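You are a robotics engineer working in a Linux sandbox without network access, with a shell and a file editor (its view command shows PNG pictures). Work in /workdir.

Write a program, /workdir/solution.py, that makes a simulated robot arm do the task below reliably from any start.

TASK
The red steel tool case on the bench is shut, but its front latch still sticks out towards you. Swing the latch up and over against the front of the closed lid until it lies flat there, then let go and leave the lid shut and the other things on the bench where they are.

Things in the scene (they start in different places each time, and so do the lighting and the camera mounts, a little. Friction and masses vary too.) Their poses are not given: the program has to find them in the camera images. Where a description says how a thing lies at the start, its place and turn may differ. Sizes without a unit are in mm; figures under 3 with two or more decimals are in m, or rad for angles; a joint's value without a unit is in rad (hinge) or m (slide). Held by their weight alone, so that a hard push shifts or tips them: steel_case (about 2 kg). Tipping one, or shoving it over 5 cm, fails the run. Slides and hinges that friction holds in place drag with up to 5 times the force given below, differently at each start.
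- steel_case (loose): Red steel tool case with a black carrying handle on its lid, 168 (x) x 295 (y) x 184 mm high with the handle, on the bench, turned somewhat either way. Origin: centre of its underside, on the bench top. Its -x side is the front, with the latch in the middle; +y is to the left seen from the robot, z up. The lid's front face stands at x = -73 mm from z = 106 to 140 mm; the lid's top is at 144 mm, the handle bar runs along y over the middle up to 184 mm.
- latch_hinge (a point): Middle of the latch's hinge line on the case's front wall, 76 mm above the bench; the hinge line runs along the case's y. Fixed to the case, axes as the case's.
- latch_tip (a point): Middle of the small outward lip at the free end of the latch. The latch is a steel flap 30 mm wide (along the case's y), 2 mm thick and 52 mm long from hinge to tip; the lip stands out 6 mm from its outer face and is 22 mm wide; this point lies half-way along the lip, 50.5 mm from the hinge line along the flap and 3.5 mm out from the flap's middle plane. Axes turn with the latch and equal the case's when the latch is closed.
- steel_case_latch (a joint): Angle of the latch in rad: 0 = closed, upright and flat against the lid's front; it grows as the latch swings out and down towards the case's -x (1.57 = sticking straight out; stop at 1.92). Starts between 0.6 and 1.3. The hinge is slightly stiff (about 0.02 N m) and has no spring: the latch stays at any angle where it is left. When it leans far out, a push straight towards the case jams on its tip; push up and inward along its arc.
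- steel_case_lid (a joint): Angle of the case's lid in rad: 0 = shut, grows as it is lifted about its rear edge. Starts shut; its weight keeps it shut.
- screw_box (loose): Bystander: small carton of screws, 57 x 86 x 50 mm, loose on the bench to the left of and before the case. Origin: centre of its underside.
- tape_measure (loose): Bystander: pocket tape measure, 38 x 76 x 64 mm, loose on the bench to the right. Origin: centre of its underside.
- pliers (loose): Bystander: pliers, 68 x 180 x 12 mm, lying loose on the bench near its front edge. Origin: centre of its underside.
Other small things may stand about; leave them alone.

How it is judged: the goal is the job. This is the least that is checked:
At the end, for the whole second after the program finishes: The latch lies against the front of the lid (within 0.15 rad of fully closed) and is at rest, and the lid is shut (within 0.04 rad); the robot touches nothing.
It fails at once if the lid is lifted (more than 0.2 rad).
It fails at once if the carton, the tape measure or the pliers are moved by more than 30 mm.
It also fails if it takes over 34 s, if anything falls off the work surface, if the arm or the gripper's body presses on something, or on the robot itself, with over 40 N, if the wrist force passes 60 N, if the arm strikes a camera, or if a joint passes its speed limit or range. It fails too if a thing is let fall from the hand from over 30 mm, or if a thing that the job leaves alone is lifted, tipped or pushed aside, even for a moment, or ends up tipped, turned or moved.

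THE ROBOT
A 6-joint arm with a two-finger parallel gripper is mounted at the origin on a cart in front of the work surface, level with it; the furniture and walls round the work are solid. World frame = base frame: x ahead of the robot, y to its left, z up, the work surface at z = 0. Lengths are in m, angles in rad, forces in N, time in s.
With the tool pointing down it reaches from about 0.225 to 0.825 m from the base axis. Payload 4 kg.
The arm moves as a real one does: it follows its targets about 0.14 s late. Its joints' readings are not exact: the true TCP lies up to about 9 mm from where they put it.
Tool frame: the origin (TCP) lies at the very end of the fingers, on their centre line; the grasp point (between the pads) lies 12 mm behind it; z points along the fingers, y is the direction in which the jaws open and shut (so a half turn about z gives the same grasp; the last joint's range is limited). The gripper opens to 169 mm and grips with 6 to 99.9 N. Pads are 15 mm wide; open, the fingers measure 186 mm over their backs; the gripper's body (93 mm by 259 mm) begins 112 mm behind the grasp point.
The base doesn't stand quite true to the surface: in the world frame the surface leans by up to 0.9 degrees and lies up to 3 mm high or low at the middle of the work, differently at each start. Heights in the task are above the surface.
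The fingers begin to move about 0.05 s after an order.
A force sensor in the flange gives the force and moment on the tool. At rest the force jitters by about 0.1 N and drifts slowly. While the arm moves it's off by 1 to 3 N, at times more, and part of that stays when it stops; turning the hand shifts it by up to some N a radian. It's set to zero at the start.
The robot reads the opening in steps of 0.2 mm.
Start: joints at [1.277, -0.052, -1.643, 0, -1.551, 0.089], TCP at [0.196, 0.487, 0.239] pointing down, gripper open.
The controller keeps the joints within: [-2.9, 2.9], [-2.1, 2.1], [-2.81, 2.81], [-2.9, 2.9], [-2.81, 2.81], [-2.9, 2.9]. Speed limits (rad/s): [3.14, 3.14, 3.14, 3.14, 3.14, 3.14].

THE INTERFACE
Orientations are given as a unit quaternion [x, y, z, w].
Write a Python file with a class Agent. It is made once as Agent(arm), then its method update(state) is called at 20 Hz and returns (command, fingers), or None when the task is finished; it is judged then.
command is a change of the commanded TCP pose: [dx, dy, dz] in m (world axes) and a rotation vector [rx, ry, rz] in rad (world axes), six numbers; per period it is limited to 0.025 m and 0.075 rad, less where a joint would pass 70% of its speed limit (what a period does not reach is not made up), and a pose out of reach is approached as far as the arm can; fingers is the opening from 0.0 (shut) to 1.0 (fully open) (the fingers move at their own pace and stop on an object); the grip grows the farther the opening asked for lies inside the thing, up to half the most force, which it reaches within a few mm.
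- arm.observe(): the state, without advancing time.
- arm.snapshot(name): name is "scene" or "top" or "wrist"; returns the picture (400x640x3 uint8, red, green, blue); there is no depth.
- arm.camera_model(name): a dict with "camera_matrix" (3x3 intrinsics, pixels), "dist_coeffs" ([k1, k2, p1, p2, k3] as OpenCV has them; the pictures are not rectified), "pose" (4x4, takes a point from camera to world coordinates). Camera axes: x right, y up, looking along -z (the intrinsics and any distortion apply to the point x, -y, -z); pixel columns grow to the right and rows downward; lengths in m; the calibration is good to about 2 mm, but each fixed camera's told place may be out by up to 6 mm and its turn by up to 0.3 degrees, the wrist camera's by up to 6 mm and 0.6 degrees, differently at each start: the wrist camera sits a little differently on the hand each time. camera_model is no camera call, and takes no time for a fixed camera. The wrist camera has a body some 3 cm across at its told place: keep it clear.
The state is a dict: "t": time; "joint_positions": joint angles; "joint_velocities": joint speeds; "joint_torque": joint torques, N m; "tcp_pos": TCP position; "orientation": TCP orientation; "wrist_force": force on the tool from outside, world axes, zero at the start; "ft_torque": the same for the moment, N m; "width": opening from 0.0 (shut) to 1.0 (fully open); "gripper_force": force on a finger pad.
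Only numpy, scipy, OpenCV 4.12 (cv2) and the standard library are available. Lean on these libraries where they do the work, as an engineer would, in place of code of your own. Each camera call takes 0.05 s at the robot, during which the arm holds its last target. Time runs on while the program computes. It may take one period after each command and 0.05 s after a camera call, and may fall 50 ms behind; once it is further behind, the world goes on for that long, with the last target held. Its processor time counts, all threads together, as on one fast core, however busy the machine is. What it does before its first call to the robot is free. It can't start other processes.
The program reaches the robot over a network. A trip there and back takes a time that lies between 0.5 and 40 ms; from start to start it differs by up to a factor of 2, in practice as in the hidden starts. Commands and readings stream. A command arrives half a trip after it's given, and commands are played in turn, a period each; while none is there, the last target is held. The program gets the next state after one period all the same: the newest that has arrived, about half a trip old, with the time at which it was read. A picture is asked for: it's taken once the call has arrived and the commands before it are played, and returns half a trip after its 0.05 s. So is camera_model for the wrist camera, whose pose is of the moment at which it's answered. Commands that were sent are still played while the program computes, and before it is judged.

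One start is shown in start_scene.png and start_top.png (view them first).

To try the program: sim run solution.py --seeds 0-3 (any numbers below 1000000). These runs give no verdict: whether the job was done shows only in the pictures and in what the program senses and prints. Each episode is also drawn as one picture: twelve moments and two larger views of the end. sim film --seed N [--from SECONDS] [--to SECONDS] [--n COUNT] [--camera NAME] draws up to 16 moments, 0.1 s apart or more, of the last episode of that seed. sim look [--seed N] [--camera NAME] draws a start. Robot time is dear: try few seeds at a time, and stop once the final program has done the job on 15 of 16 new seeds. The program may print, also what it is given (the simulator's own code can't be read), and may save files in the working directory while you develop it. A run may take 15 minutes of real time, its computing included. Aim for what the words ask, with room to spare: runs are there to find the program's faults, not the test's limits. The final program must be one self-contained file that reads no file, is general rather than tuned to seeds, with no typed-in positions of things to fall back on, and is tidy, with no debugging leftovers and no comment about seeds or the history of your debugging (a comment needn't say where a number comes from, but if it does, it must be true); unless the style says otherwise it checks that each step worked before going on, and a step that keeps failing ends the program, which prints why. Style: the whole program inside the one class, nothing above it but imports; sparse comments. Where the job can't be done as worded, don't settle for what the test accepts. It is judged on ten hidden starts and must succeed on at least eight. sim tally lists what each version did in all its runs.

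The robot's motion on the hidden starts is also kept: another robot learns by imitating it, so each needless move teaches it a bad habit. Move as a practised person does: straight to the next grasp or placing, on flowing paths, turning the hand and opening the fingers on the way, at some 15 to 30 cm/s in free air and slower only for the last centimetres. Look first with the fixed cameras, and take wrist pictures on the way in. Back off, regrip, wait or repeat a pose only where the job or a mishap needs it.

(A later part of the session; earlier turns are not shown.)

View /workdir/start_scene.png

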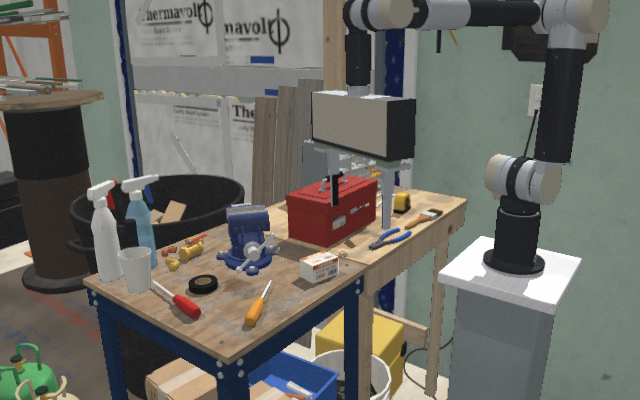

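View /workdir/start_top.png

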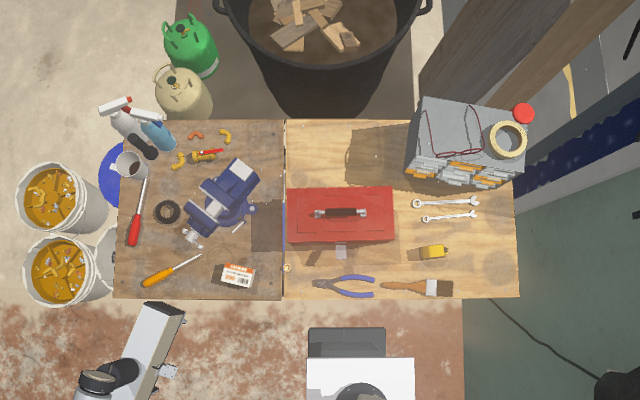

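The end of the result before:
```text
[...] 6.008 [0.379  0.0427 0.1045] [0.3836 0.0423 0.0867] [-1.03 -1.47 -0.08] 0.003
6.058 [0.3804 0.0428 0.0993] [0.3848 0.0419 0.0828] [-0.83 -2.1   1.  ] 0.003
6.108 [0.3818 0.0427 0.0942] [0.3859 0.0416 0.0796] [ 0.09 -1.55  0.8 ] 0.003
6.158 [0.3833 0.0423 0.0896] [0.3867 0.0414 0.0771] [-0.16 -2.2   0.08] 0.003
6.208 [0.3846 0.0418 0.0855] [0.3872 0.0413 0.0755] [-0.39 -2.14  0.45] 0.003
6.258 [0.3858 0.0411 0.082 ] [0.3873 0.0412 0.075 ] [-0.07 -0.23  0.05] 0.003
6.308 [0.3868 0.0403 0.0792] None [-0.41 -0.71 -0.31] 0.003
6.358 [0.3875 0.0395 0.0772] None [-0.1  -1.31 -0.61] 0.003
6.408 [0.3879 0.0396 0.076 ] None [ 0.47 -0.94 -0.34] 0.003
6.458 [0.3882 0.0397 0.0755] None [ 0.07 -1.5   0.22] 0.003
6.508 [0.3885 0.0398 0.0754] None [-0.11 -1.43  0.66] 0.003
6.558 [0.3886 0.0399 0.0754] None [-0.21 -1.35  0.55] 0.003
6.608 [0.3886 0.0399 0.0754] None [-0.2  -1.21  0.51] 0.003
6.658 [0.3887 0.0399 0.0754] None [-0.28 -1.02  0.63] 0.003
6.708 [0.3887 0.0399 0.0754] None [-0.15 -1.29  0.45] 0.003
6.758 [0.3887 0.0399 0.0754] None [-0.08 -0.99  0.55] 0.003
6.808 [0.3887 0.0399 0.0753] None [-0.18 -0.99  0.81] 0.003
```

```bash
cd /workdir; sed -n '1,/^def res/p' fit2.py | head -n -1 > fit3.py; cat >> fit3.py <<'E'
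def res(p,d,pose,q,f): return np.minimum(sd(box(-.073,d[4],d[0],.106,.14),p,pose,q),sd(box(-d[1],d[1],d[2],d[3],.106),p,pose,q))*f+d[5]
V=[[(p['m']['pose'],outline(p['im'],p['m'])) for p in D['pics'] if p['tag'] in 'abc'] for D in Ds]
def F(x):
    o=[]
    for i,vs in enumerate(V):
        y=x[6+12*i:18+12*i];E=np.eye(4);E[:3,:3]=R.from_rotvec(y[9:]).as_matrix();E[:3,3]=y[6:9]
        o+=[res(y[:6],x[:6],v[0]@E,v[1],321) for v in vs]+[y[6:9]/.004,y[9:]/.006]
    return np.concatenate(o+[x[3:4]*(FIX*1e5)])
for FIX in (0,1):
  x=np.r_[.146,.07,.143,0,.073,.5,np.concatenate([np.r_[D['case'],np.zeros(8)] for D in Ds])]
  for fs in (5,.7): x=least_squares(F,x,loss='cauchy',f_scale=fs,x_scale='jac').x
  print(x[:6],np.median(abs(F(x))));print(x[6:].reshape(-1,12))
import cv2
cv2.imwrite('a.png',cv2.resize(Ds[2]['pics'][-1]['im'][:220],None,fx=3,fy=3)[...,::-1])
E
python3 fit3.py
```

View /workdir/a.png

```text
[0.1476 0.0722 0.1434 0.0033 0.0762 0.8846] 0.40600741823978914
[[ 0.5435  0.0003  0.0039 -0.2869  0.008  -0.0215  0.      0.0001 -0.      0.0015  0.0002  0.0004]
 [ 0.5449  0.1697  0.0041  0.9536  0.0031  0.0033 -0.     -0.      0.      0.0097  0.0017  0.0001]
 [ 0.6395  0.0576 -0.0003 -0.7236  0.016  -0.0093 -0.     -0.      0.     -0.0042  0.0053  0.0002]
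 [ 0.6467  0.1507  0.0037 -0.1736  0.005   0.001  -0.      0.     -0.     -0.0009  0.0029 -0.0001]]
[0.1477 0.0709 0.1448 0.     0.0763 0.9672] 0.4084255387948428
[[ 0.5435  0.0003  0.0039 -0.2867  0.0082 -0.0217  0.      0.0001 -0.      0.0016  0.0002  0.0004]
 [ 0.5448  0.1696  0.004   0.9538  0.003   0.0036 -0.     -0.      0.      0.0095  0.0018  0.0001]
 [ 0.6396  0.0576 -0.0003 -0.7239  0.0154 -0.0095 -0.     -0.      0.     -0.004   0.0055  0.0002]
 [ 0.6472  0.1507  0.0039 -0.1735  0.0049 -0.0009 -0.      0.     -0.     -0.0002  0.0031 -0.0001]]
```

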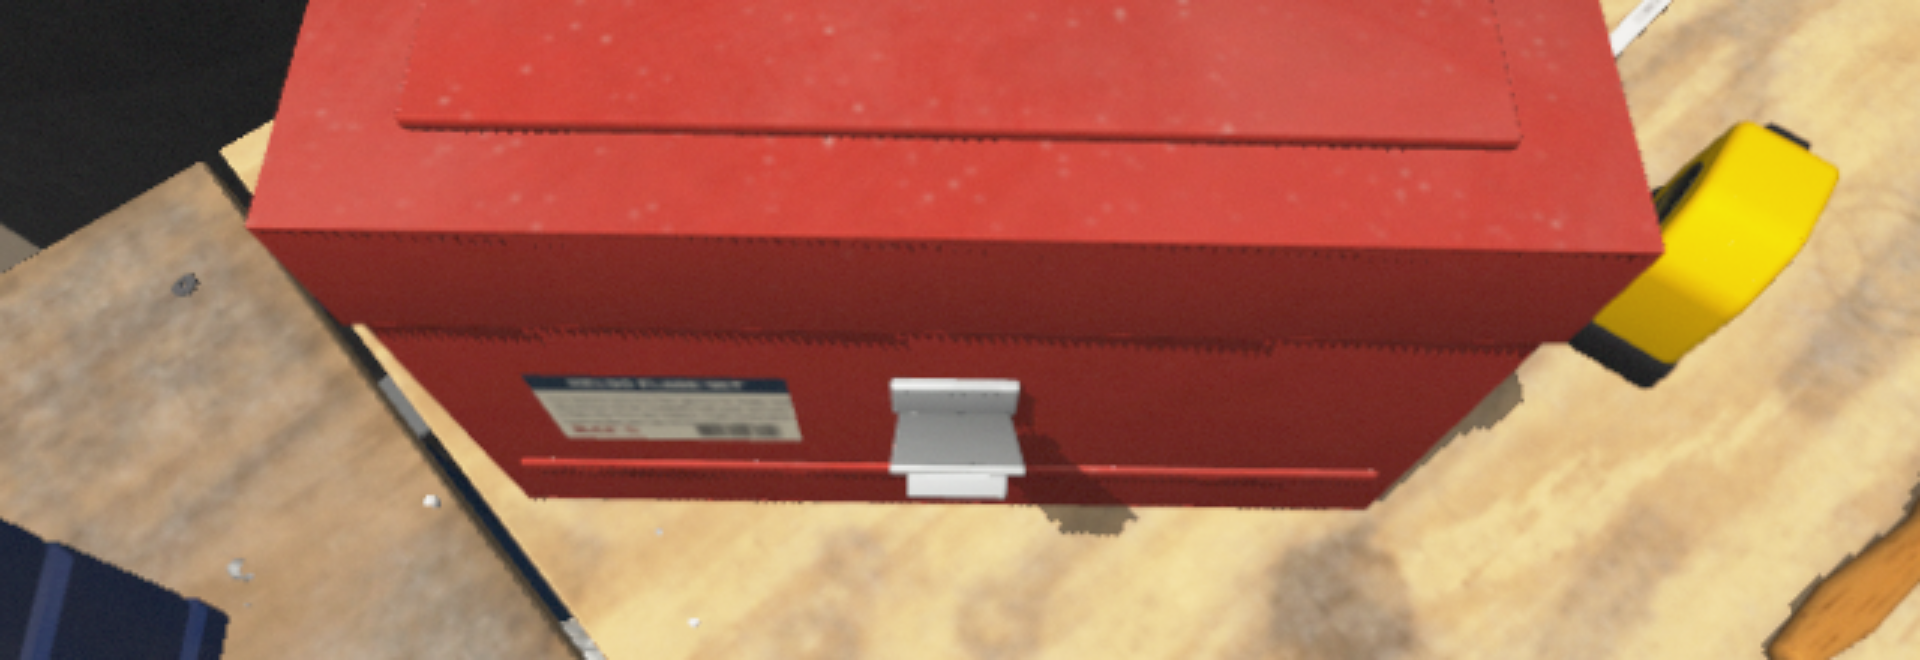

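```bash
cd /workdir; cat > solution.py <<'E'
import cv2
import numpy as np
from scipy.interpolate import BSpline
from scipy.optimize import least_squares
from scipy.spatial.transform import Rotation


class Agent:
    """Sweeps the latch shut along its arc with the side of the closed, tilted fingers."""

    PERIOD = 0.05
    ACCEL = 0.5
    TURN_RATE = 1.2
    TRIES = 3

    # Case frame; boxes are (x range, y range, z range).
    LID = ((-0.073, 0.076), (-0.1475, 0.1475), (0.106, 0.140))
    BODY = ((-0.071, 0.071), (-0.145, 0.145), (0.0, 0.106))
    HINGE = np.array([-0.0745, 0.0, 0.076])
    VIEWPOINT = np.array([-0.175, 0.0, 0.19])
    RETREAT = np.array([-0.135, 0.0, 0.16])
    SHUT_ANGLE = 0.06
    MAX_ANGLE = 1.45

    # The hand leans back by TILT; FACE is the normal of the fingers' pushing side.
    TILT = 0.46
    FACE = np.array([np.cos(TILT), 0.0, np.sin(TILT)])
    SHAFT = np.array([-np.sin(TILT), 0.0, np.cos(TILT)])
    HALF_FINGER = 0.0075
    SEAT_FORCE = 2.5
    JAM_FORCE = 12.0

    class Failure(Exception):
        pass

    def __init__(self, arm):
        cv2.setNumThreads(1)
        self.arm = arm
        self.boxes = [np.stack(np.meshgrid(*b), -1).reshape(-1, 3) for b in (self.LID, self.BODY)]
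        self.steps = self.run()

    def update(self, state):
        self.state = state
        try:
            command = next(self.steps, None)
        except self.Failure as why:
            print(f"Stopped: {why}")
            return None
        return None if command is None else (command, 0.0)

    def run(self):
        self.position = np.array(self.state["tcp_pos"], float)
        self.rotation = Rotation.from_quat(self.state["orientation"])
        self.velocity = np.zeros(3)
        self.wrist = self.arm.camera_model("wrist")
        self.mount = np.linalg.inv(self.hand_pose(self.arm.observe())) @ self.wrist["pose"]
        self.find_case()
        yield from self.approach()
        angle = yield from self.inspect(calibrate=True)
        for _ in range(self.TRIES):
            if angle > self.MAX_ANGLE:
                raise self.Failure(f"the latch hangs too low to be swept up ({angle:.2f} rad)")
            ending = yield from self.sweep(angle)
            yield from self.withdraw()
            angle = yield from self.inspect()
            print(f"Sweep ended: {ending}; latch seen at {angle:.2f} rad")
            if angle < self.SHUT_ANGLE:
                return
        raise self.Failure(f"the latch is still open after {self.TRIES} sweeps")

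    # Motion

    def approach(self):
        """Fly to above the latch, turning the hand, and arrive heading down."""
        yaw = np.arctan2(self.case[1, 0], self.case[0, 0])
        # A slight roll lifts the far end of the wide gripper body over the bench's clutter.
        roll = -0.2 * yaw
        hand = Rotation.from_euler("ZYX", [yaw, -self.TILT, np.pi + roll])
        view = self.to_world(self.VIEWPOINT)
        above = self.to_world(self.VIEWPOINT + 0.07 * self.SHAFT)
        points = [self.position, 0.4 * self.position + 0.6 * above, above, view]
        yield from self.follow(points, [0.3, 0.32, 0.24, 0.15], hand, stop=False)

    def sweep(self, angle):
        """Dip under the lip and carry it round its arc until the latch seats."""
        # The overlap shrinks on the way, so that friction on the lip helps to lift it.
        angles = np.linspace(angle + 0.05, 0.12, 7)
        arc = [self.pushing_point(a, 0.014 + 0.004 * a) for a in angles]
        seated = self.pushing_point(0.0, 0.014)
        dip = arc[0] - 0.016 * self.FACE - 0.004 * self.SHAFT
        lead_in = self.pushing_point(angles[0] + 0.12, 0.014 + 0.004 * angles[0])
        local = [dip + 0.035 * self.SHAFT, dip, lead_in, *arc, seated, seated + [0.007, 0, 0]]
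        points = [self.position, self.position + 0.15 * self.velocity, *map(self.to_world, local)]
        speeds = [0.15, 0.15, 0.14, 0.06, 0.05] + [0.05] * 5 + [0.035, 0.01, 0.008, 0.008]

        forces = [self.state["wrist_force"]]
        inward = self.case[:3, 0]
        for command in self.follow(points, speeds):
            yield command
            force = self.state["wrist_force"]
            gap = (self.to_world(seated) - self.state["tcp_pos"]) @ inward
            resistance = (np.median(forces[-14:], axis=0) - force) @ inward
            forces.append(force)
            if gap < 0.006 and resistance > self.SEAT_FORCE:
                return "latch seated"
            if np.linalg.norm(force - forces[0]) > self.JAM_FORCE:
                return "blocked"
        return "no stop felt"

    def withdraw(self):
        # Cancel the target's lead over the lagging arm, so that it presses no farther.
        outward = -self.case[:3, 0]
        lead = (self.state["tcp_pos"] - self.position) @ outward
        self.velocity = 0.04 * outward
        yield self.command(self.position + (max(lead, 0.0) + 0.002) * outward, self.rotation)
        self.velocity = 0.04 * outward
        clear = self.position + 0.03 * outward
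        yield from self.follow([self.position, clear, self.to_world(self.RETREAT)], [0.15] * 3)
        for _ in range(4):
            yield self.command(self.position, self.rotation)

    def pushing_point(self, angle, overlap):
        """TCP place in the case frame at which the lip rests `overlap` up the fingers' side."""
        lip = self.latch_points(angle, np.array([[-0.007, 0.0, 0.0505]]))[0]
        return lip - overlap * self.SHAFT - self.HALF_FINGER * self.FACE

    def follow(self, points, speeds, rotation=None, stop=True):
        """Run along the B-spline of the control points, blending their speeds."""
        degree = min(3, len(points) - 1)
        knots = np.pad(np.linspace(0, 1, len(points) - degree + 1), degree, mode="edge")
        curve = BSpline(knots, np.c_[points, speeds], degree)(np.linspace(0, 1, 600))
        path, speed = curve[:, :3], curve[:, 3]
        steps = np.linalg.norm(np.diff(path, axis=0), axis=1)
        along = np.r_[0, np.cumsum(steps)]
        speed = np.minimum(speed, np.sqrt(self.velocity @ self.velocity + 2 * self.ACCEL * along))
        if stop:
            speed = np.minimum(speed, np.sqrt(2 * self.ACCEL * (along[-1] - along)))
        times = np.r_[0, np.cumsum(2 * steps / np.maximum(speed[1:] + speed[:-1], 1e-6))]

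        start = self.rotation
        turn = np.zeros(3) if rotation is None else (rotation * start.inv()).as_rotvec()
        duration = max(times[-1], 1.5 * np.linalg.norm(turn) / self.TURN_RATE)
        for share in np.linspace(0, 1, int(np.ceil(duration / self.PERIOD)) + 1)[1:]:
            position = np.array([np.interp(share * times[-1], times, c) for c in path.T])
            eased = share * share * (3 - 2 * share)
            yield self.command(position, Rotation.from_rotvec(eased * turn) * start)

    def command(self, position, rotation):
        change = np.r_[position - self.position, (rotation * self.rotation.inv()).as_rotvec()]
        self.position, self.rotation = position, rotation
        self.velocity = change[:3] / self.PERIOD
        return change

    # Vision

    def find_case(self):
        camera = self.arm.camera_model("top")
        for _ in range(self.TRIES):
            rays = self.red_outline(self.arm.snapshot("top"), camera)
            if rays is None:
                continue
            eye = camera["pose"][:3, 3]
            sight = np.c_[rays, np.ones(len(rays))] * [1, -1, -1] @ camera["pose"][:3, :3].T
            rim = eye + sight * (self.LID[2][1] - eye[2]) / sight[:, 2:]
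            centre, size, degrees = cv2.minAreaRect(rim[:, :2].astype(np.float32))
            yaw = np.radians(degrees + (90 if size[0] > size[1] else 0))
            yaw = (yaw + np.pi / 2) % np.pi - np.pi / 2
            self.case = self.transform(Rotation.from_euler("z", yaw).as_matrix(), [*centre, 0.0])
            if self.fit_case(rays, camera, camera["pose"], [0.02, 0.02, 1e-4, 1e-3, 1e-3, 0.1]):
                return
        raise self.Failure("the case was not found in the top picture")

    def inspect(self, calibrate=False):
        """Refit the case in a wrist picture and return the latch's angle."""
        for _ in range(self.TRIES):
            image, hand = self.wrist_picture()
            if not calibrate or self.calibrate_mount(image):
                eye = hand @ self.mount
                rays = self.red_outline(image, self.wrist)
                slack = [0.02, 0.02, 0.01, 0.004, 0.004, 0.05]
                if rays is not None and self.fit_case(rays, self.wrist, eye, slack):
                    angle = self.latch_angle(image, eye)
                    if angle is not None:
                        return angle
            for _ in range(5):
                yield self.command(self.position, self.rotation)
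        raise self.Failure("the fingertips, the case or the latch were not found in the wrist picture")

    def wrist_picture(self):
        """The picture and the hand's pose one period before it came back."""
        before = self.arm.observe()
        image = self.arm.snapshot("wrist")
        after = self.arm.observe()
        share = max(0.0, 1 - self.PERIOD / max(after["t"] - before["t"], self.PERIOD))
        hand = self.hand_pose(before)
        hand[:3, 3] += share * (after["tcp_pos"] - before["tcp_pos"])
        return image, hand

    def calibrate_mount(self, image):
        """Shift the camera's told place so that it sees the end of the shut pads where it is."""
        tip = np.array([[self.HALF_FINGER, 0.0, 0.0]])
        expected = self.project(tip, self.mount)[0]
        u, v = np.round(self.pixels(tip, self.mount)[0]).astype(int)
        grey = cv2.blur(cv2.cvtColor(image, cv2.COLOR_RGB2GRAY).astype(np.float32), (3, 1))
        flanks = np.minimum(np.roll(grey, 7, 1), np.roll(grey, -7, 1))
        pads = np.maximum(np.roll(grey, 2, 1), np.roll(grey, -2, 1))
        stripe = (1 - pads / (flanks + 1))[v - 16:v + 30, u - 16:u + 17]
        column = stripe[30:].mean(0).argmax()
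        profile = stripe[:, max(column - 1, 0):column + 2].max(1)
        contrast = np.median(profile[30:])
        row = np.cumsum((profile - contrast / 2)[::-1])[::-1].argmax()
        if contrast < 0.15 or not 0 < row < 30:
            return False
        seen = self.undistort([[u - 16 + column, v - 16 + row - 0.5]], self.wrist)[0]
        depth = (self.mount[:3, 3] - tip[0]) @ self.mount[:3, 2]
        self.mount[:3, 3] += self.mount[:3, :2] @ ((expected - seen) * [1, -1] * depth)
        return True

    def red_outline(self, image, camera):
        r, g, b = cv2.split(image.astype(np.float32))
        red = ((r > 1.8 * g) & (r > 1.8 * b) & (g - b < 0.2 * r) & (r > 30)).astype(np.uint8)
        red = cv2.morphologyEx(red, cv2.MORPH_OPEN, np.ones((3, 3), np.uint8))
        contours = cv2.findContours(red, cv2.RETR_EXTERNAL, cv2.CHAIN_APPROX_NONE)[0]
        if not contours:
            return None
        edge = max(contours, key=cv2.contourArea)[:, 0]
        edge = edge[((edge > 2) & (edge < np.array(red.shape[::-1]) - 3)).all(1)]
        return self.undistort(edge[::len(edge) // 200 + 1], camera) if len(edge) > 150 else None

    def fit_case(self, rays, camera, eye, slack):
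        """Fit the two boxes' silhouette to the outline; slack is the prior spread of the pose."""
        def moved(x):
            step = x * slack
            return self.case @ self.transform(cv2.Rodrigues(step[3:])[0], step[:3])

        def residuals(x):
            view = np.linalg.inv(moved(x)) @ eye
            distance = np.minimum(*[self.outside(self.project(b, view), rays) for b in self.boxes])
            # The mask's outermost pixels lie just inside the true edge.
            return np.r_[distance * camera["camera_matrix"][0, 0] + 0.9, x]

        fit = least_squares(residuals, np.zeros(6), loss="soft_l1", ftol=1e-2, max_nfev=12)
        fit = least_squares(residuals, fit.x, loss="cauchy", ftol=1e-3, max_nfev=10)
        if np.mean(np.abs(fit.fun[:-6]) < 2.0) < 0.6:
            return False
        self.case = moved(fit.x)
        return True

    def latch_angle(self, image, eye):
        """The angle at which the flap and its lip best cover the steel-grey pixels."""
        view = np.linalg.inv(self.case) @ eye
        hsv = cv2.cvtColor(image, cv2.COLOR_RGB2HSV)
        steel = np.where((hsv[..., 1] < 55) & (hsv[..., 2] > 45), 1.0, -1.0)
        angles = np.arange(-0.06, 1.6, 0.02)
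        corners = np.array([[x, 0.0, z] for x, z in
                            [(0, 0), (0.001, 0.052), (-0.007, 0.052), (-0.007, 0.049)]])
        ends = self.pixels(np.vstack([self.latch_points(a, corners) for a in angles]), view)
        spans = ends[:, 1].reshape(len(angles), -1)

        # Sum the evidence down the latch's centre line, leaving out the fixed hinge plate.
        rows = np.arange(image.shape[0])
        line = np.polyval(np.polyfit(ends[:, 1], ends[:, 0], 1), rows)
        columns = np.clip(np.round(line[:, None] + np.arange(-7, 8)), 0, image.shape[1] - 1)
        evidence = steel[rows[:, None], columns.astype(int)].mean(1)
        plate = self.pixels(self.HINGE + [[0.003, 0, 0.012], [0, 0, -0.012]], view)[:, 1]
        evidence[(rows > plate[0]) & (rows < plate[1])] = 0.0
        total = np.cumsum(evidence)
        score = np.interp(spans.max(1) - 0.5, rows, total) - np.interp(spans.min(1) - 0.5, rows, total)
        return max(angles[score.argmax()], 0.0) if score.max() > -1.0 else None

    # Geometry

    def latch_points(self, angle, points):
        c, s = np.cos(angle), np.sin(angle)
        return self.HINGE + points @ np.array([[c, 0, s], [0, 1, 0], [-s, 0, c]])

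    def to_world(self, point):
        return self.case[:3, :3] @ point + self.case[:3, 3]

    def hand_pose(self, state):
        return self.transform(Rotation.from_quat(state["orientation"]).as_matrix(), state["tcp_pos"])

    def pixels(self, points, eye):
        rays = np.c_[self.project(points, eye), np.ones(len(points))]
        return cv2.projectPoints(rays, np.zeros(3), np.zeros(3), self.wrist["camera_matrix"],
                                 self.wrist["dist_coeffs"])[0][:, 0]

    @staticmethod
    def transform(rotation, translation):
        pose = np.eye(4)
        pose[:3, :3], pose[:3, 3] = rotation, translation
        return pose

    @staticmethod
    def project(points, eye):
        local = (points - eye[:3, 3]) @ eye[:3, :3]
        return local[:, :2] * [-1, 1] / local[:, 2:]

    @staticmethod
    def undistort(pixels, camera):
        return cv2.undistortPoints(np.array(pixels, float)[:, None], camera["camera_matrix"],
                                   camera["dist_coeffs"])[:, 0]

    @staticmethod
    def outside(corners, points):
        """How far each point lies outside the corners' convex hull."""
        hull = corners[cv2.convexHull(corners.astype(np.float32), returnPoints=False)[:, 0]]
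        normals = (np.roll(hull, -1, 0) - hull)[:, ::-1] * [1, -1]
        normals /= np.linalg.norm(normals, axis=1, keepdims=True)
        return (points @ normals.T - (hull * normals).sum(1)).max(1)
E
cat > off.py <<'E'
import pickle,numpy as np,time,cv2
from solution import Agent
from scipy.spatial.transform import Rotation as R
np.set_printoptions(precision=4,suppress=True,linewidth=150)
for k in range(4):
    D=pickle.load(open(f'e/p{k}.pkl','rb'))
    class A:
        def camera_model(s,n): return D['top_m']
        def snapshot(s,n): return D['top']
    a=Agent(A());t=time.process_time();a.find_case();print('top',a.case[:3,3],time.process_time()-t);c0=a.case
    for p in D['pics'][1:]:
        a.case=c0;a.wrist=D['pics'][0]['m'];a.mount=np.linalg.inv(a.hand_pose(D['pics'][0]['o2']))@a.wrist['pose'];m0=a.mount.copy()
        a.wrist_picture=lambda:(p['im'],a.hand_pose(p['o0']));t=time.process_time()
        try: next(a.inspect(True));print('fail')
        except StopIteration as e: print(p['tag'],round(e.value,2),a.case[:3,3],R.from_matrix(a.case[:3,:3]).as_euler('ZYX'),(a.mount-m0)[:3,3],round(time.process_time()-t,3))
E
python3 off.py
```

```text
top [ 0.5406 -0.0022 -0.    ] 0.029063463999999817
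a 1.26 [ 0.5449 -0.0011  0.0044] [-0.2891 -0.0169  0.0136] [0.0024 0.001  0.0005] 0.033
mv 1.28 [ 0.5448 -0.0013  0.0045] [-0.2889 -0.0124  0.0119] [0.0024 0.001  0.0005] 0.032
Traceback (most recent call last):
  File "/workdir/off.py", line 14, in <module>
    try: next(a.inspect(True));print('fail')
         ~~~~^^^^^^^^^^^^^^^^^
  File "/workdir/solution.py", line 186, in inspect
    yield self.command(self.position, self.rotation)
                       ^^^^^^^^^^^^^
AttributeError: 'Agent' object has no attribute 'position'
```

```bash
cd /workdir; sed -i 's/a.case=c0;/a.case=c0;a.position=np.zeros(3);a.rotation=R.identity();/; s/print(.fail.)/print("fail",a.calibrate_mount(p["im"]),a.case[:3,3])/' off.py; python3 off.py
```

```text
top [ 0.5406 -0.0022 -0.    ] 0.023795902000000035
a 1.26 [ 0.5449 -0.0011  0.0044] [-0.2891 -0.0169  0.0136] [0.0024 0.001  0.0005] 0.031
mv 1.28 [ 0.5448 -0.0013  0.0045] [-0.2889 -0.0124  0.0119] [0.0024 0.001  0.0005] 0.029
fail True [ 0.5406 -0.0022 -0.    ]
fail True [ 0.5406 -0.0022 -0.    ]
c 1.22 [ 0.5452 -0.0013  0.0045] [-0.2879 -0.0181  0.0118] [0.0024 0.001  0.0005] 0.033
top [0.5424 0.1797 0.    ] 0.018129174000000026
a 1.04 [0.5517 0.1677 0.0033] [0.9559 0.0019 0.0056] [0.0059 0.0061 0.0013] 0.033
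mv 1.02 [0.5513 0.1674 0.0039] [0.9541 0.0085 0.0075] [0.0059 0.0061 0.0013] 0.023
b 1.04 [0.5523 0.168  0.0041] [ 0.9571  0.003  -0.0007] [0.0059 0.0061 0.0013] 0.024
fail True [0.5424 0.1797 0.    ]
fail True [0.5424 0.1797 0.    ]
top [0.6452 0.0573 0.    ] 0.017717532000000036
a 0.8 [0.6444 0.0502 0.0031] [-0.7272  0.      0.0146] [ 0.0066 -0.0005  0.0015] 0.034
mv 0.8 [0.6446 0.0504 0.0029] [-0.7254 -0.0012  0.0157] [ 0.0066 -0.0005  0.0015] 0.031
fail True [0.6452 0.0573 0.    ]
fail True [0.6452 0.0573 0.    ]
c 0.8 [0.6435 0.052  0.0024] [-0.7283 -0.0023  0.007 ] [ 0.0052 -0.0005  0.0012] 0.027
top [0.6344 0.1543 0.    ] 0.01698319199999987
a 1.06 [0.6479 0.148  0.0041] [-0.1775  0.0001  0.0029] [0.001  0.001  0.0002] 0.032
mv 1.04 [0.6481 0.1477 0.0043] [-0.1746 -0.0001 -0.001 ] [0.001  0.001  0.0002] 0.031
fail True [0.6344 0.1543 0.    ]
fail True [0.6344 0.1543 0.    ]
c 1.04 [0.6468 0.1486 0.0041] [-0.1737 -0.0043  0.0012] [-0.0004  0.001  -0.0001] 0.034
```

```bash
cd /workdir; python3 - <<'E'
s=open('solution.py').read()
s=s.replace("""        edge = edge[((edge > 2) & (edge < np.array(red.shape[::-1]) - 3)).all(1)]
""","""        # Leave out the picture's border and the bays cut by the handle, latch and fingers.
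        inside = ((edge > 2) & (edge < np.array(red.shape[::-1]) - 3)).all(1)
        edge = edge[inside & (self.outside(edge.astype(float), edge) > -10)]
""")
open('solution.py','w').write(s)
E
python3 off.py
```

```text
top [ 0.5406 -0.0022 -0.    ] 0.023491078000000165
a 1.24 [ 0.5449 -0.0011  0.0044] [-0.2888 -0.0173  0.0139] [0.0024 0.001  0.0005] 0.034
mv 1.28 [ 0.5448 -0.0012  0.0046] [-0.2894 -0.0136  0.0122] [0.0024 0.001  0.0005] 0.035
b 1.24 [ 0.5448 -0.0014  0.0043] [-0.2887 -0.0162  0.0116] [0.0024 0.001  0.0005] 0.031
mv 1.24 [ 0.5449 -0.0015  0.0044] [-0.2877 -0.0166  0.0115] [0.0024 0.001  0.0005] 0.036
c 1.24 [ 0.5451 -0.0014  0.0045] [-0.2879 -0.0176  0.0109] [0.0024 0.001  0.0005] 0.036
top [0.5424 0.1797 0.    ] 0.01576905900000014
a 1.04 [0.5517 0.1678 0.0032] [0.957  0.0025 0.006 ] [0.0059 0.0061 0.0013] 0.033
mv 1.04 [0.5512 0.1673 0.0039] [0.9539 0.0092 0.0073] [0.0059 0.0061 0.0013] 0.035
b 1.04 [0.5523 0.1679 0.0041] [ 0.956   0.0041 -0.0011] [0.0059 0.0061 0.0013] 0.038
mv 1.04 [0.5524 0.1682 0.0042] [0.9547 0.0038 0.    ] [0.0059 0.0061 0.0013] 0.032
c 1.04 [0.5522 0.1684 0.0043] [0.9527 0.0048 0.0022] [0.0059 0.0061 0.0013] 0.032
top [0.6452 0.0573 0.    ] 0.01753613899999995
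a 0.8 [0.6444 0.0502 0.0031] [-0.7272  0.0001  0.0146] [ 0.0066 -0.0005  0.0015] 0.032
mv 0.8 [0.6446 0.0503 0.0028] [-0.7265 -0.0007  0.0146] [ 0.0066 -0.0005  0.0015] 0.03
b 0.8 [0.6432 0.0515 0.0024] [-0.727  -0.001   0.0098] [ 0.0052 -0.0005  0.0012] 0.026
mv 0.8 [0.6436 0.0517 0.0022] [-0.7242 -0.0031  0.0155] [ 0.0052 -0.0005  0.0012] 0.027
c 0.8 [0.6435 0.052  0.0024] [-0.7274 -0.002   0.0085] [ 0.0052 -0.0005  0.0012] 0.03
top [0.6344 0.1543 0.    ] 0.016520327000000057
a 1.06 [0.648  0.1481 0.004 ] [-0.1766  0.0009  0.0041] [0.001  0.001  0.0002] 0.038
mv 1.06 [0.6482 0.1478 0.0043] [-0.1737  0.0002 -0.0004] [0.001  0.001  0.0002] 0.032
b 1.06 [0.6486 0.1479 0.0045] [-0.1683 -0.0018 -0.0027] [0.001  0.001  0.0002] 0.031
mv 1.06 [0.6474 0.1482 0.0044] [-0.1728 -0.0009 -0.0001] [0.0003 0.001  0.0001] 0.031
c 1.04 [0.6468 0.1486 0.0041] [-0.1735 -0.0036  0.001 ] [-0.0004  0.001  -0.0001] 0.04
```

```bash
cd /workdir; mkdir -p L; cat > wrap.txt <<'E'

import pickle, time
Base=Agent
class Agent(Base):
    def __init__(s,arm):
        super().__init__(arm); s.log=[]; s.pics=[]; s.ev=[]
    def wrist_picture(s):
        r=super().wrist_picture(); s.pics.append(r); return r
    def latch_angle(s,im,eye):
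        a=super().latch_angle(im,eye); s.ev.append((s.state['t'],a,s.case.copy(),eye)); return a
    def update(s,st):
        r=super().update(st); s.log.append((st,s.position.copy()))
        if r is None:
            name=f"L/{int(s.case[0,3]*1e4)}_{int(s.case[1,3]*1e4)}.pkl"
            pickle.dump(dict(log=s.log,pics=s.pics,ev=s.ev,wrist=s.wrist,mount=s.mount),open(name,'wb'))
            Q=np.array([l[0]['joint_positions'] for l in s.log])
            print(name,'angles',[e[1] and round(e[1],2) for e in s.ev],'yaw',round(np.degrees(np.arctan2(s.case[1,0],s.case[0,0]))),'case shift mm',((np.linalg.inv(s.ev[0][2])@s.case)[:3,3]*1e3).round(1),'maxq',abs(Q).max(0).round(2))
        return r
E
cat > tr.py <<'E'
import pickle,sys,numpy as np
np.set_printoptions(precision=1,suppress=True,linewidth=150,floatmode='fixed')
D=pickle.load(open(sys.argv[1],'rb'));C=D['ev'][0][2];t0=D['ev'][0][0];pp=None
for s,p in D['log']:
    if s['t']>t0-.2: print(f"{s['t']:.2f}",(p-C[:3,3])@C[:3,:3]*1e3,(s['tcp_pos']-C[:3,3])@C[:3,:3]*1e3,s['wrist_force']@C[:3,:3])
E
cat solution.py wrap.txt > dbg.py; sim run dbg.py --seeds 3-4
```

```text
seed 3: ran (12.16 s)
  peaks (forces smoothed over 0.04 s; joint_speed as a share of its limit): {'wrist_N': 7.06, 'joint_speed': 0.23}
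  printed:
    Sweep ended: latch seated; latch seen at 0.08 rad
    Sweep ended: latch seated; latch seen at 0.08 rad
    Sweep ended: latch seated; latch seen at 0.08 rad
    Stopped: the latch is still open after 3 sweeps
    L/5465_-24.pkl angles [np.float64(1.26), np.float64(0.08), np.float64(0.08), np.float64(0.08)] yaw -17 case shift mm [1.7 0.1 0.1] maxq [1.28 0.96 2.59 0.32 1.55 0.89]
seed 4: ran (13.36 s)
  peaks (forces smoothed over 0.04 s; joint_speed as a share of its limit): {'wrist_N': 5.71, 'joint_speed': 0.24}
  printed:
    Sweep ended: no stop felt; latch seen at 0.08 rad
    Sweep ended: latch seated; latch seen at 0.08 rad
    Sweep ended: latch seated; latch seen at 0.10 rad
    Stopped: the latch is still open after 3 sweeps
    L/6757_1418.pkl angles [np.float64(1.18), np.float64(0.08), np.float64(0.08), np.float64(0.1)] yaw -11 case shift mm [25.9  2.4 -1. ] maxq [1.28 0.52 2.28 0.41 1.55 1.02]
seed 3 drawn, picture: /workdir/pics/film_12_3.png
seed 4 drawn, picture: /workdir/pics/film_12_4.png
2 run
```

```bash
cd /workdir; python3 tr.py L/5465_-24.pkl | head -90;  python3 tr.py L/6757_1418.pkl | head -95; cat > ov.py <<'E'
import pickle,sys,numpy as np,cv2
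from solution import Agent
a=Agent(None);rows=[]
for f in sys.argv[1:]:
    D=pickle.load(open(f,'rb'));a.wrist=D['wrist'];row=[]
    for (im,_),(t,an,C,eye) in list(zip(D['pics'],D['ev']))[:2]:
        v=np.linalg.inv(C)@eye;c=a.pixels(a.HINGE[None]+[0,0,.01],v)[0].astype(int)-[40,55]
        o=cv2.resize(im[c[1]:c[1]+110,c[0]:c[0]+80],None,fx=6,fy=6,interpolation=cv2.INTER_NEAREST);row.append(o.copy())
        P=[[x,y,z] for y,xz in ((.015,[(0,0),(.001,.052),(-.001,.052)]),(.011,[(-.007,.052),(-.007,.049)])) for x,z in xz for y in (y,-y)]
        for an2,col in ((an,(0,255,0)),(0,(0,0,255))):
          for p in a.pixels(a.latch_points(an2,np.array(P)),v): cv2.circle(o,tuple(((p-c+.5)*6).astype(int)),2,col,-1)
        row[-1]=o
    rows.append(np.hstack(row))
cv2.imwrite('a.png',np.hstack(rows)[...,::-1])
E
python3 ov.py L/*.pkl
```

View /workdir/a.png

```text
2.10 [-184.3    1.5  201.6] [-206.4   20.5  222.5] [-1.1 -2.1  0.9]
2.15 [-179.8   -0.5  195.1] [-199.4   13.8  218.5] [-0.7 -1.5  1.3]
2.20 [-176.1   -1.1  188.4] [-192.6    7.7  213.8] [ 1.1 -2.0  0.2]
2.25 [-173.0   -1.6  181.6] [-187.0    3.6  208.5] [ 1.0 -1.6  1.0]
2.35 [-170.3   -1.9  174.6] [-178.8   -1.2  197.4] [ 0.8 -1.5 -0.9]
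2.40 [-168.0   -2.0  167.6] [-175.9   -1.8  193.1] [ 0.2 -2.1  2.5]
2.45 [-166.0   -2.0  160.4] [-173.0   -2.0  187.9] [ 0.2 -1.9  1.4]
2.50 [-164.1   -2.0  153.3] [-170.5   -2.3  181.6] [ 0.5 -2.3  0.5]
2.55 [-162.4   -1.9  146.2] [-168.1   -2.5  174.8] [-0.3 -2.1  0.9]
2.60 [-160.8   -1.8  139.1] [-165.9   -2.7  167.8] [ 0.6 -1.3 -0.6]
2.65 [-159.3   -1.7  132.1] [-163.9   -2.7  160.7] [ 1.1 -0.7 -1.1]
2.70 [-157.9   -1.5  125.2] [-162.1   -2.7  153.6] [ 0.8 -1.0 -1.0]
2.75 [-156.5   -1.3  118.4] [-160.4   -2.6  146.5] [ 0.9 -1.4  0.3]
2.80 [-155.1   -1.1  111.7] [-158.7   -2.4  139.5] [ 0.7 -2.1 -0.2]
2.85 [-153.7   -0.9  105.2] [-157.3   -2.2  132.5] [ 1.3 -1.4  0.3]
2.90 [-152.3   -0.8   98.8] [-155.9   -1.9  125.6] [-0.3 -1.5 -0.9]
2.95 [-150.8   -0.6   92.6] [-154.6   -1.5  118.7] [-0.0 -1.9 -0.4]
3.00 [-149.3   -0.4   86.6] [-153.4   -1.1  111.9] [-0.1 -1.7 -0.3]
3.05 [-147.7   -0.3   81.0] [-152.2   -0.8  105.3] [ 0.0 -2.1  0.2]
3.10 [-146.0   -0.2   75.6] [-150.8   -0.6   98.6] [-1.1 -2.2  0.1]
3.15 [-144.3   -0.1   70.7] [-149.5   -0.6   91.9] [-0.5 -1.1  0.4]
3.20 [-142.4   -0.1   66.1] [-148.2   -0.6   85.6] [-0.1 -1.8 -0.2]
3.25 [-140.3   -0.0   62.1] [-146.5   -0.4   80.1] [ 0.8 -1.8 -0.5]
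3.30 [-138.0   -0.0   58.8] [-144.7   -0.3   75.0] [ 0.7 -1.6 -0.2]
3.35 [-135.5    0.0   56.2] [-142.9   -0.2   70.2] [ 0.2 -1.8 -0.6]
3.40 [-132.7    0.0   54.5] [-141.0   -0.1   65.9] [-0.3 -2.0 -0.4]
3.45 [-129.8    0.0   54.1] [-138.8    0.1   62.2] [-0.5 -1.5 -0.3]
3.50 [-127.2   -0.0   54.8] [-136.4    0.3   59.1] [ 0.1 -1.7  0.4]
3.55 [-125.1    0.0   56.3] [-134.2    0.1   56.0] [-0.5 -0.3  0.5]
3.60 [-123.8    0.0   58.5] [-132.1   -1.0   53.5] [-0.8 -1.5 -1.1]
3.65 [-123.2   -0.0   60.9] [-129.3   -2.0   53.1] [ 0.6 -1.8 -0.6]
3.70 [-122.9    0.0   63.4] [-126.4   -2.8   54.3] [ 2.1 -3.3 -0.5]
3.75 [-122.5    0.0   65.9] [-124.5   -2.5   56.3] [ 0.2 -1.2 -0.2]
3.80 [-122.0   -0.0   68.3] [-122.7   -1.7   58.9] [ 0.7 -0.6 -0.5]
3.85 [-121.5    0.0   70.7] [-122.0   -1.5   61.2] [-0.5 -2.3 -2.1]
3.90 [-120.8    0.0   73.2] [-121.6   -1.4   63.4] [-0.1 -1.6 -1.8]
3.95 [-120.0    0.0   75.5] [-121.1   -1.3   65.7] [-0.1 -1.3 -1.9]
4.00 [-119.2    0.0   77.9] [-120.6   -1.2   68.1] [ 0.1 -2.0 -1.7]
4.05 [-118.2    0.0   80.2] [-120.0   -1.1   70.7] [-0.6 -2.0 -1.7]
4.10 [-117.1   -0.0   82.4] [-119.2   -0.9   73.3] [-0.4 -1.7 -1.8]
4.15 [-116.0    0.0   84.6] [-118.3   -0.8   76.0] [-0.0 -1.7 -2.7]
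4.20 [-114.7   -0.0   86.8] [-117.3   -0.6   78.7] [ 0.6 -1.2 -2.1]
4.25 [-113.3    0.0   88.9] [-116.3   -0.5   81.2] [-0.2 -1.7 -2.1]
4.30 [-111.9   -0.0   90.9] [-115.2   -0.4   83.5] [-0.1 -1.5 -1.8]
4.35 [-110.3    0.0   92.9] [-114.0   -0.3   85.7] [-0.6 -2.3 -2.5]
4.40 [-108.7    0.0   94.7] [-112.8   -0.2   87.8] [-0.3 -1.7 -1.8]
4.45 [-107.0   -0.0   96.5] [-111.4   -0.1   89.9] [-0.9 -1.8 -1.7]
4.50 [-105.2    0.0   98.2] [-110.0   -0.0   91.8] [-0.9 -1.6 -2.3]
4.55 [-103.4    0.0   99.7] [-108.5    0.1   93.7] [-0.7 -1.1 -2.2]
4.60 [-101.7   -0.0  101.1] [-106.9    0.2   95.4] [-0.6 -1.5 -2.0]
4.65 [-100.0    0.0  102.3] [-105.3    0.2   97.1] [-0.9 -0.8 -2.4]
4.70 [-98.4  -0.0 103.4] [-103.5    0.1   98.7] [-0.6 -0.7 -1.9]
4.75 [-96.9   0.0 104.4] [-101.8   -0.1  100.1] [-0.4 -0.6 -2.6]
4.80 [-95.5   0.0 105.2] [-100.2   -0.3  101.4] [-0.8 -0.4 -3.3]
4.85 [-94.3   0.0 105.8] [-98.7  -0.6 102.5] [-1.1  0.1 -3.1]
4.90 [-93.1   0.0 106.4] [-97.3  -0.8 103.5] [-1.4 -0.4 -2.8]
4.95 [-92.0   0.0 106.9] [-95.8  -0.9 104.3] [-1.5 -0.9 -2.9]
5.00 [-91.1   0.0 107.4] [-94.4  -1.0 105.1] [-0.8 -1.1 -3.3]
5.05 [-90.2   0.0 107.7] [-93.1  -1.1 105.7] [-0.3 -1.2 -3.2]
5.10 [-89.4   0.0 108.1] [-91.9  -1.1 106.3] [-0.4 -1.6 -2.9]
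5.15 [-88.7  -0.0 108.4] [-90.8  -1.1 106.8] [-0.5 -1.2 -3.1]
5.20 [-88.0   0.0 108.6] [-89.8  -1.1 107.3] [-0.8 -1.5 -3.2]
5.25 [-87.4   0.0 108.9] [-88.9  -1.1 107.7] [-0.6 -1.7 -3.0]
5.30 [-86.8   0.0 109.1] [-88.1  -1.1 108.0] [-0.7 -1.4 -3.4]
5.35 [-86.2   0.0 109.3] [-87.3  -1.0 108.3] [-0.4 -1.2 -3.0]
5.40 [-89.1   0.0 109.3] [-87.1  -1.1 108.2] [-4.2 -1.6 -2.0]
5.45 [-91.6   0.0 109.4] [-86.9  -1.1 108.2] [-4.6 -1.4 -1.8]
5.50 [-95.2   0.0 109.8] [-86.8  -1.0 108.4] [-2.2 -1.9 -5.0]
5.55 [-99.9   0.0 111.0] [-86.8  -0.9 109.2] [-0.7 -1.5 -7.5]
5.60 [-105.3    0.0  113.5] [-87.9  -0.9 110.4] [-1.4 -2.6 -4.2]
5.65 [-111.0    0.0  117.5] [-89.4  -0.3 112.7] [ 2.1 -1.0  0.7]
5.70 [-116.1    0.0  122.5] [-92.9  -0.0 114.7] [ 0.9 -0.4  0.8]
5.75 [-120.5    0.0  128.2] [-98.0   0.0 116.5] [ 1.1 -0.9 -0.3]
5.80 [-124.3    0.0  134.3] [-103.3    0.1  119.5] [ 0.3 -1.6 -1.4]
5.85 [-127.6    0.0  140.7] [-108.4    0.3  123.7] [ 0.0 -1.6 -0.7]
5.90 [-130.2    0.0  146.5] [-113.0    0.5  128.6] [-0.6 -1.0  0.9]
5.95 [-132.0    0.0  151.3] [-118.1    0.5  132.7] [ 0.4 -1.5 -0.7]
6.00 [-133.4    0.0  155.1] [-122.5    0.9  137.5] [-2.5  0.2 -1.3]
6.05 [-134.3    0.0  157.8] [-125.4    0.8  143.0] [-0.3 -2.1  1.0]
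6.10 [-134.8    0.0  159.4] [-127.7    0.8  148.2] [ 0.5 -1.7  0.5]
6.15 [-135.0    0.0  160.0] [-129.6    0.6  152.5] [-0.0 -1.9  0.4]
6.20 [-135.0    0.0  160.0] [-131.0    0.4  155.8] [ 0.1 -2.2  0.8]
6.25 [-135.0    0.0  160.0] [-132.0    0.2  158.0] [-0.2 -1.3  1.0]
6.30 [-135.0    0.0  160.0] [-132.6    0.0  159.3] [ 0.4 -1.5  0.7]
6.35 [-135.0    0.0  160.0] [-133.0   -0.2  159.8] [ 0.2 -0.9 -0.2]
6.40 [-134.7   -0.0  159.5] [-133.3   -0.3  159.9] [ 0.6 -1.0 -0.2]
6.51 [-133.7   -0.0  157.9] [-133.5   -0.6  159.9] [ 0.5 -1.3  0.3]
6.56 [-132.1   -0.1  155.4] [-133.5   -0.6  159.9] [ 0.5 -1.3  0.1]
6.61 [-129.8   -0.1  151.7] [-133.5   -0.7  159.8] [ 0.1 -1.0  0.9]
6.66 [-126.9   -0.2  147.1] [-132.7   -0.7  159.4] [-0.6 -0.8  0.2]
1.85 [-200.5    2.3  198.3] [-223.9   13.6  220.1] [ 0.3  4.1 -0.3]
1.90 [-195.8    1.3  191.8] [-216.0    8.7  215.6] [0.2 3.7 0.3]
1.95 [-192.0    1.2  185.2] [-209.0    5.0  210.4] [-0.9  2.9  0.8]
2.00 [-188.5    1.1  178.6] [-203.0    2.4  204.7] [0.0 2.3 0.6]
2.10 [-185.3    1.0  171.9] [-194.2   -0.5  192.9] [-0.4  2.2 -1.4]
2.15 [-182.2    0.9  165.2] [-191.2   -0.7  188.7] [-1.4  4.2  0.2]
2.20 [-179.2    0.8  158.5] [-188.0   -0.4  183.8] [-0.5  3.5  0.5]
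2.25 [-176.3    0.7  151.7] [-185.1    0.0  177.7] [-0.7  2.9 -0.4]
2.30 [-173.5    0.7  145.0] [-182.4    0.3  171.1] [-0.6  3.7 -0.9]
2.35 [-170.7    0.6  138.4] [-179.6    0.6  164.4] [ 0.5  3.5 -1.1]
2.40 [-168.1    0.5  131.8] [-176.9    0.8  157.7] [-0.5  3.7 -1.8]
2.45 [-165.4    0.4  125.3] [-174.0    0.7  151.0] [-0.1  2.9 -0.0]
2.50 [-162.9    0.4  118.9] [-171.2    0.6  144.3] [ 0.1  2.5 -1.1]
2.55 [-160.4    0.3  112.6] [-168.5    0.5  137.7] [-0.8  2.8 -0.9]
2.60 [-157.9    0.3  106.4] [-165.8    0.5  131.1] [-1.1  2.9 -0.7]
2.65 [-155.5    0.2  100.4] [-163.2    0.4  124.7] [-0.5  3.0  0.4]
2.70 [-153.1    0.2   94.6] [-160.7    0.4  118.3] [-0.1  3.0 -1.2]
2.75 [-150.8    0.1   89.0] [-158.1    0.3  112.1] [-0.7  3.2 -0.3]
2.80 [-148.5    0.1   83.7] [-155.7    0.2  106.0] [-1.1  2.8 -0.8]
2.85 [-146.2    0.1   78.6] [-153.3    0.2  100.0] [-0.4  3.7 -1.0]
2.90 [-144.0    0.0   73.9] [-150.8    0.2   94.3] [-0.4  3.8  0.2]
2.95 [-141.8    0.0   69.7] [-148.4    0.1   88.7] [-0.8  4.7 -0.5]
3.00 [-139.5    0.0   65.9] [-146.1   -0.1   83.3] [-0.7  4.0 -1.3]
3.05 [-137.2    0.0   62.6] [-143.7   -0.2   78.2] [-0.6  3.2 -2.2]
3.10 [-134.6    0.0   60.2] [-141.5   -0.4   73.5] [-1.1  3.2 -1.0]
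3.15 [-131.9    0.0   58.7] [-139.2   -0.6   69.3] [-0.6  3.6 -0.4]
3.20 [-129.0    0.0   58.5] [-136.8   -0.7   65.7] [ 0.5  3.4 -0.9]
3.25 [-126.5    0.0   59.4] [-134.6   -1.1   62.2] [-0.1  4.3 -1.2]
3.30 [-124.6    0.0   61.1] [-132.9   -2.0   58.7] [-0.2  3.4 -1.3]
3.35 [-123.3    0.0   63.2] [-130.6   -2.7   57.1] [-0.2  4.0 -1.6]
3.40 [-122.7    0.0   65.6] [-127.6   -3.0   57.4] [ 0.2  3.7 -1.5]
3.45 [-122.2    0.0   68.1] [-124.6   -3.3   59.1] [ 0.9  3.1 -1.2]
3.50 [-121.6    0.0   70.5] [-122.0   -3.2   61.4] [ 0.5  2.5 -1.3]
3.55 [-120.9   -0.0   72.9] [-120.7   -2.1   64.0] [-0.3  3.6 -1.2]
3.60 [-120.2    0.0   75.2] [-120.2   -2.0   65.9] [-0.3  3.7 -2.1]
3.65 [-119.3    0.0   77.6] [-119.8   -1.9   67.7] [-1.1  3.7 -3.4]
3.70 [-118.4    0.0   79.9] [-119.4   -1.8   69.9] [-1.2  3.1 -2.4]
3.75 [-117.3    0.0   82.1] [-118.7   -1.6   72.3] [-1.0  3.1 -2.1]
3.80 [-116.2    0.0   84.3] [-118.0   -1.4   74.8] [-1.1  2.8 -2.3]
3.85 [-115.0    0.0   86.4] [-117.1   -1.2   77.3] [-1.3  3.0 -2.1]
3.90 [-113.6    0.0   88.5] [-116.2   -0.9   79.8] [-1.6  3.0 -3.3]
3.95 [-112.2   -0.0   90.6] [-115.2   -0.6   82.3] [-1.8  2.8 -2.8]
4.00 [-110.6    0.0   92.5] [-114.1   -0.4   84.8] [-1.2  2.2 -3.2]
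4.05 [-109.0    0.0   94.4] [-112.8   -0.1   87.5] [-1.4  3.0 -3.6]
4.10 [-107.3    0.0   96.2] [-111.5    0.3   90.0] [-1.2  2.7 -3.2]
4.15 [-105.6    0.0   97.9] [-109.9    0.3   92.2] [-1.5  2.5 -2.8]
4.20 [-103.8    0.0   99.5] [-108.3    0.2   94.2] [-0.9  3.1 -2.9]
4.25 [-102.0    0.0  100.9] [-106.6    0.0   96.0] [-1.2  3.3 -3.5]
4.30 [-100.3    0.0  102.2] [-104.8   -0.1   97.6] [-0.9  3.3 -4.0]
4.35 [-98.6  -0.0 103.4] [-103.1   -0.3   99.1] [-1.4  3.4 -3.4]
4.40 [-97.0  -0.0 104.3] [-101.3   -0.5  100.4] [-1.5  3.5 -2.8]
4.45 [-95.6  -0.0 105.2] [-99.5  -0.6 101.7] [-1.4  3.2 -3.0]
4.50 [-94.3   0.0 105.9] [-98.1  -0.8 102.5] [-2.5  4.1 -4.0]
4.55 [-93.1   0.0 106.5] [-96.8  -0.9 103.1] [-2.9  4.4 -4.5]
4.60 [-92.0   0.0 107.0] [-95.4  -1.0 103.9] [-3.2  3.9 -4.2]
4.65 [-91.0   0.0 107.4] [-93.9  -1.1 104.7] [-2.4  3.6 -3.6]
4.70 [-90.1   0.0 107.8] [-92.7  -1.2 105.4] [-4.8  3.4 -4.2]
4.75 [-89.3  -0.0 108.1] [-92.0  -1.3 105.4] [-4.1  3.4 -4.7]
4.80 [-88.6  -0.0 108.4] [-90.9  -1.4 105.8] [-4.0  2.9 -4.3]
4.85 [-87.9  -0.0 108.7] [-89.7  -1.4 106.5] [-3.8  3.6 -3.8]
4.90 [-87.3   0.0 108.9] [-88.6  -1.4 107.1] [-3.6  3.5 -4.6]
4.95 [-86.7   0.0 109.1] [-87.7  -1.4 107.7] [-4.5  3.6 -4.5]
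5.00 [-86.2   0.0 109.3] [-86.9  -1.4 108.0] [-4.3  3.6 -4.5]
5.05 [-85.6   0.0 109.5] [-86.2  -1.4 108.4] [-4.2  3.8 -4.9]
5.10 [-85.1   0.0 109.6] [-85.6  -1.4 108.7] [-4.2  3.9 -5.0]
5.15 [-84.6   0.0 109.7] [-85.0  -1.4 108.9] [-4.6  4.1 -4.7]
5.20 [-84.2   0.0 109.8] [-84.4  -1.4 109.1] [-4.1  3.4 -4.9]
5.25 [-83.7   0.0 109.9] [-83.9  -1.4 109.3] [-4.1  3.5 -4.7]
5.30 [-83.2   0.0 110.0] [-83.4  -1.4 109.5] [-4.1  3.5 -4.5]
5.35 [-82.8   0.0 110.1] [-82.9  -1.4 109.6] [-4.5  3.1 -4.7]
5.40 [-82.4   0.0 110.2] [-82.4  -1.4 109.7] [-4.4  3.5 -4.8]
5.45 [-81.9   0.0 110.2] [-81.9  -1.4 109.8] [-4.5  3.3 -5.1]
5.50 [-81.5   0.0 110.3] [-81.3  -1.3 110.0] [-4.1  3.1 -4.6]
5.55 [-81.1   0.0 110.3] [-80.8  -1.3 110.1] [-4.3  3.1 -4.7]
5.60 [-80.7   0.0 110.4] [-80.4  -1.2 110.2] [-4.2  3.5 -4.7]
5.65 [-80.2  -0.0 110.4] [-79.9  -1.2 110.2] [-4.1  3.2 -5.1]
5.70 [-79.8   0.0 110.5] [-79.5  -1.2 110.3] [-4.2  2.8 -4.5]
5.75 [-79.4   0.0 110.5] [-79.0  -1.2 110.4] [-4.3  3.0 -4.6]
5.80 [-79.0   0.0 110.5] [-78.6  -1.1 110.4] [-4.3  2.9 -4.6]
5.85 [-78.6   0.0 110.5] [-78.2  -1.1 110.5] [-4.7  2.8 -4.7]
5.90 [-78.2   0.0 110.6] [-77.7  -1.1 110.5] [-4.5  2.6 -4.6]
5.95 [-77.8   0.0 110.6] [-77.3  -1.1 110.5] [-4.6  2.6 -5.0]
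6.00 [-77.4   0.0 110.6] [-76.9  -1.0 110.6] [-4.4  2.7 -5.0]
6.05 [-77.0   0.0 110.6] [-76.5  -1.0 110.6] [-4.1  3.1 -5.2]
6.10 [-76.6   0.0 110.6] [-76.1  -1.0 110.6] [-4.4  3.1 -5.1]
6.15 [-76.2   0.0 110.6] [-75.7  -1.0 110.6] [-4.3  2.9 -5.3]
6.20 [-75.8   0.0 110.6] [-75.3  -1.0 110.7] [-4.1  3.0 -4.7]
6.25 [-75.4   0.0 110.6] [-74.8  -1.0 110.7] [-4.4  2.6 -4.7]
6.30 [-75.2   0.0 110.6] [-74.4  -1.0 110.8] [-4.4  2.5 -4.6]
6.35 [-75.0   0.0 110.6] [-74.1  -0.9 110.8] [-4.7  2.2 -4.7]
6.40 [-77.0   0.0 110.6] [-73.7  -0.9 110.8] [-4.1  2.2 -4.3]
6.45 [-79.5   0.0 110.7] [-73.4  -0.9 110.8] [-4.0  2.5 -4.8]
6.50 [-83.0  -0.0 111.1] [-73.3  -0.9 110.9] [-4.0  2.8 -3.8]
6.55 [-87.7   0.0 112.2] [-73.3  -0.7 111.5] [-2.7  2.6 -4.1]
6.60 [-93.1   0.0 114.3] [-73.6  -0.3 113.2] [-0.3  4.0 -1.5]
Exception ignored on flushing sys.stdout:
BrokenPipeError: [Errno 32] Broken pipe
```

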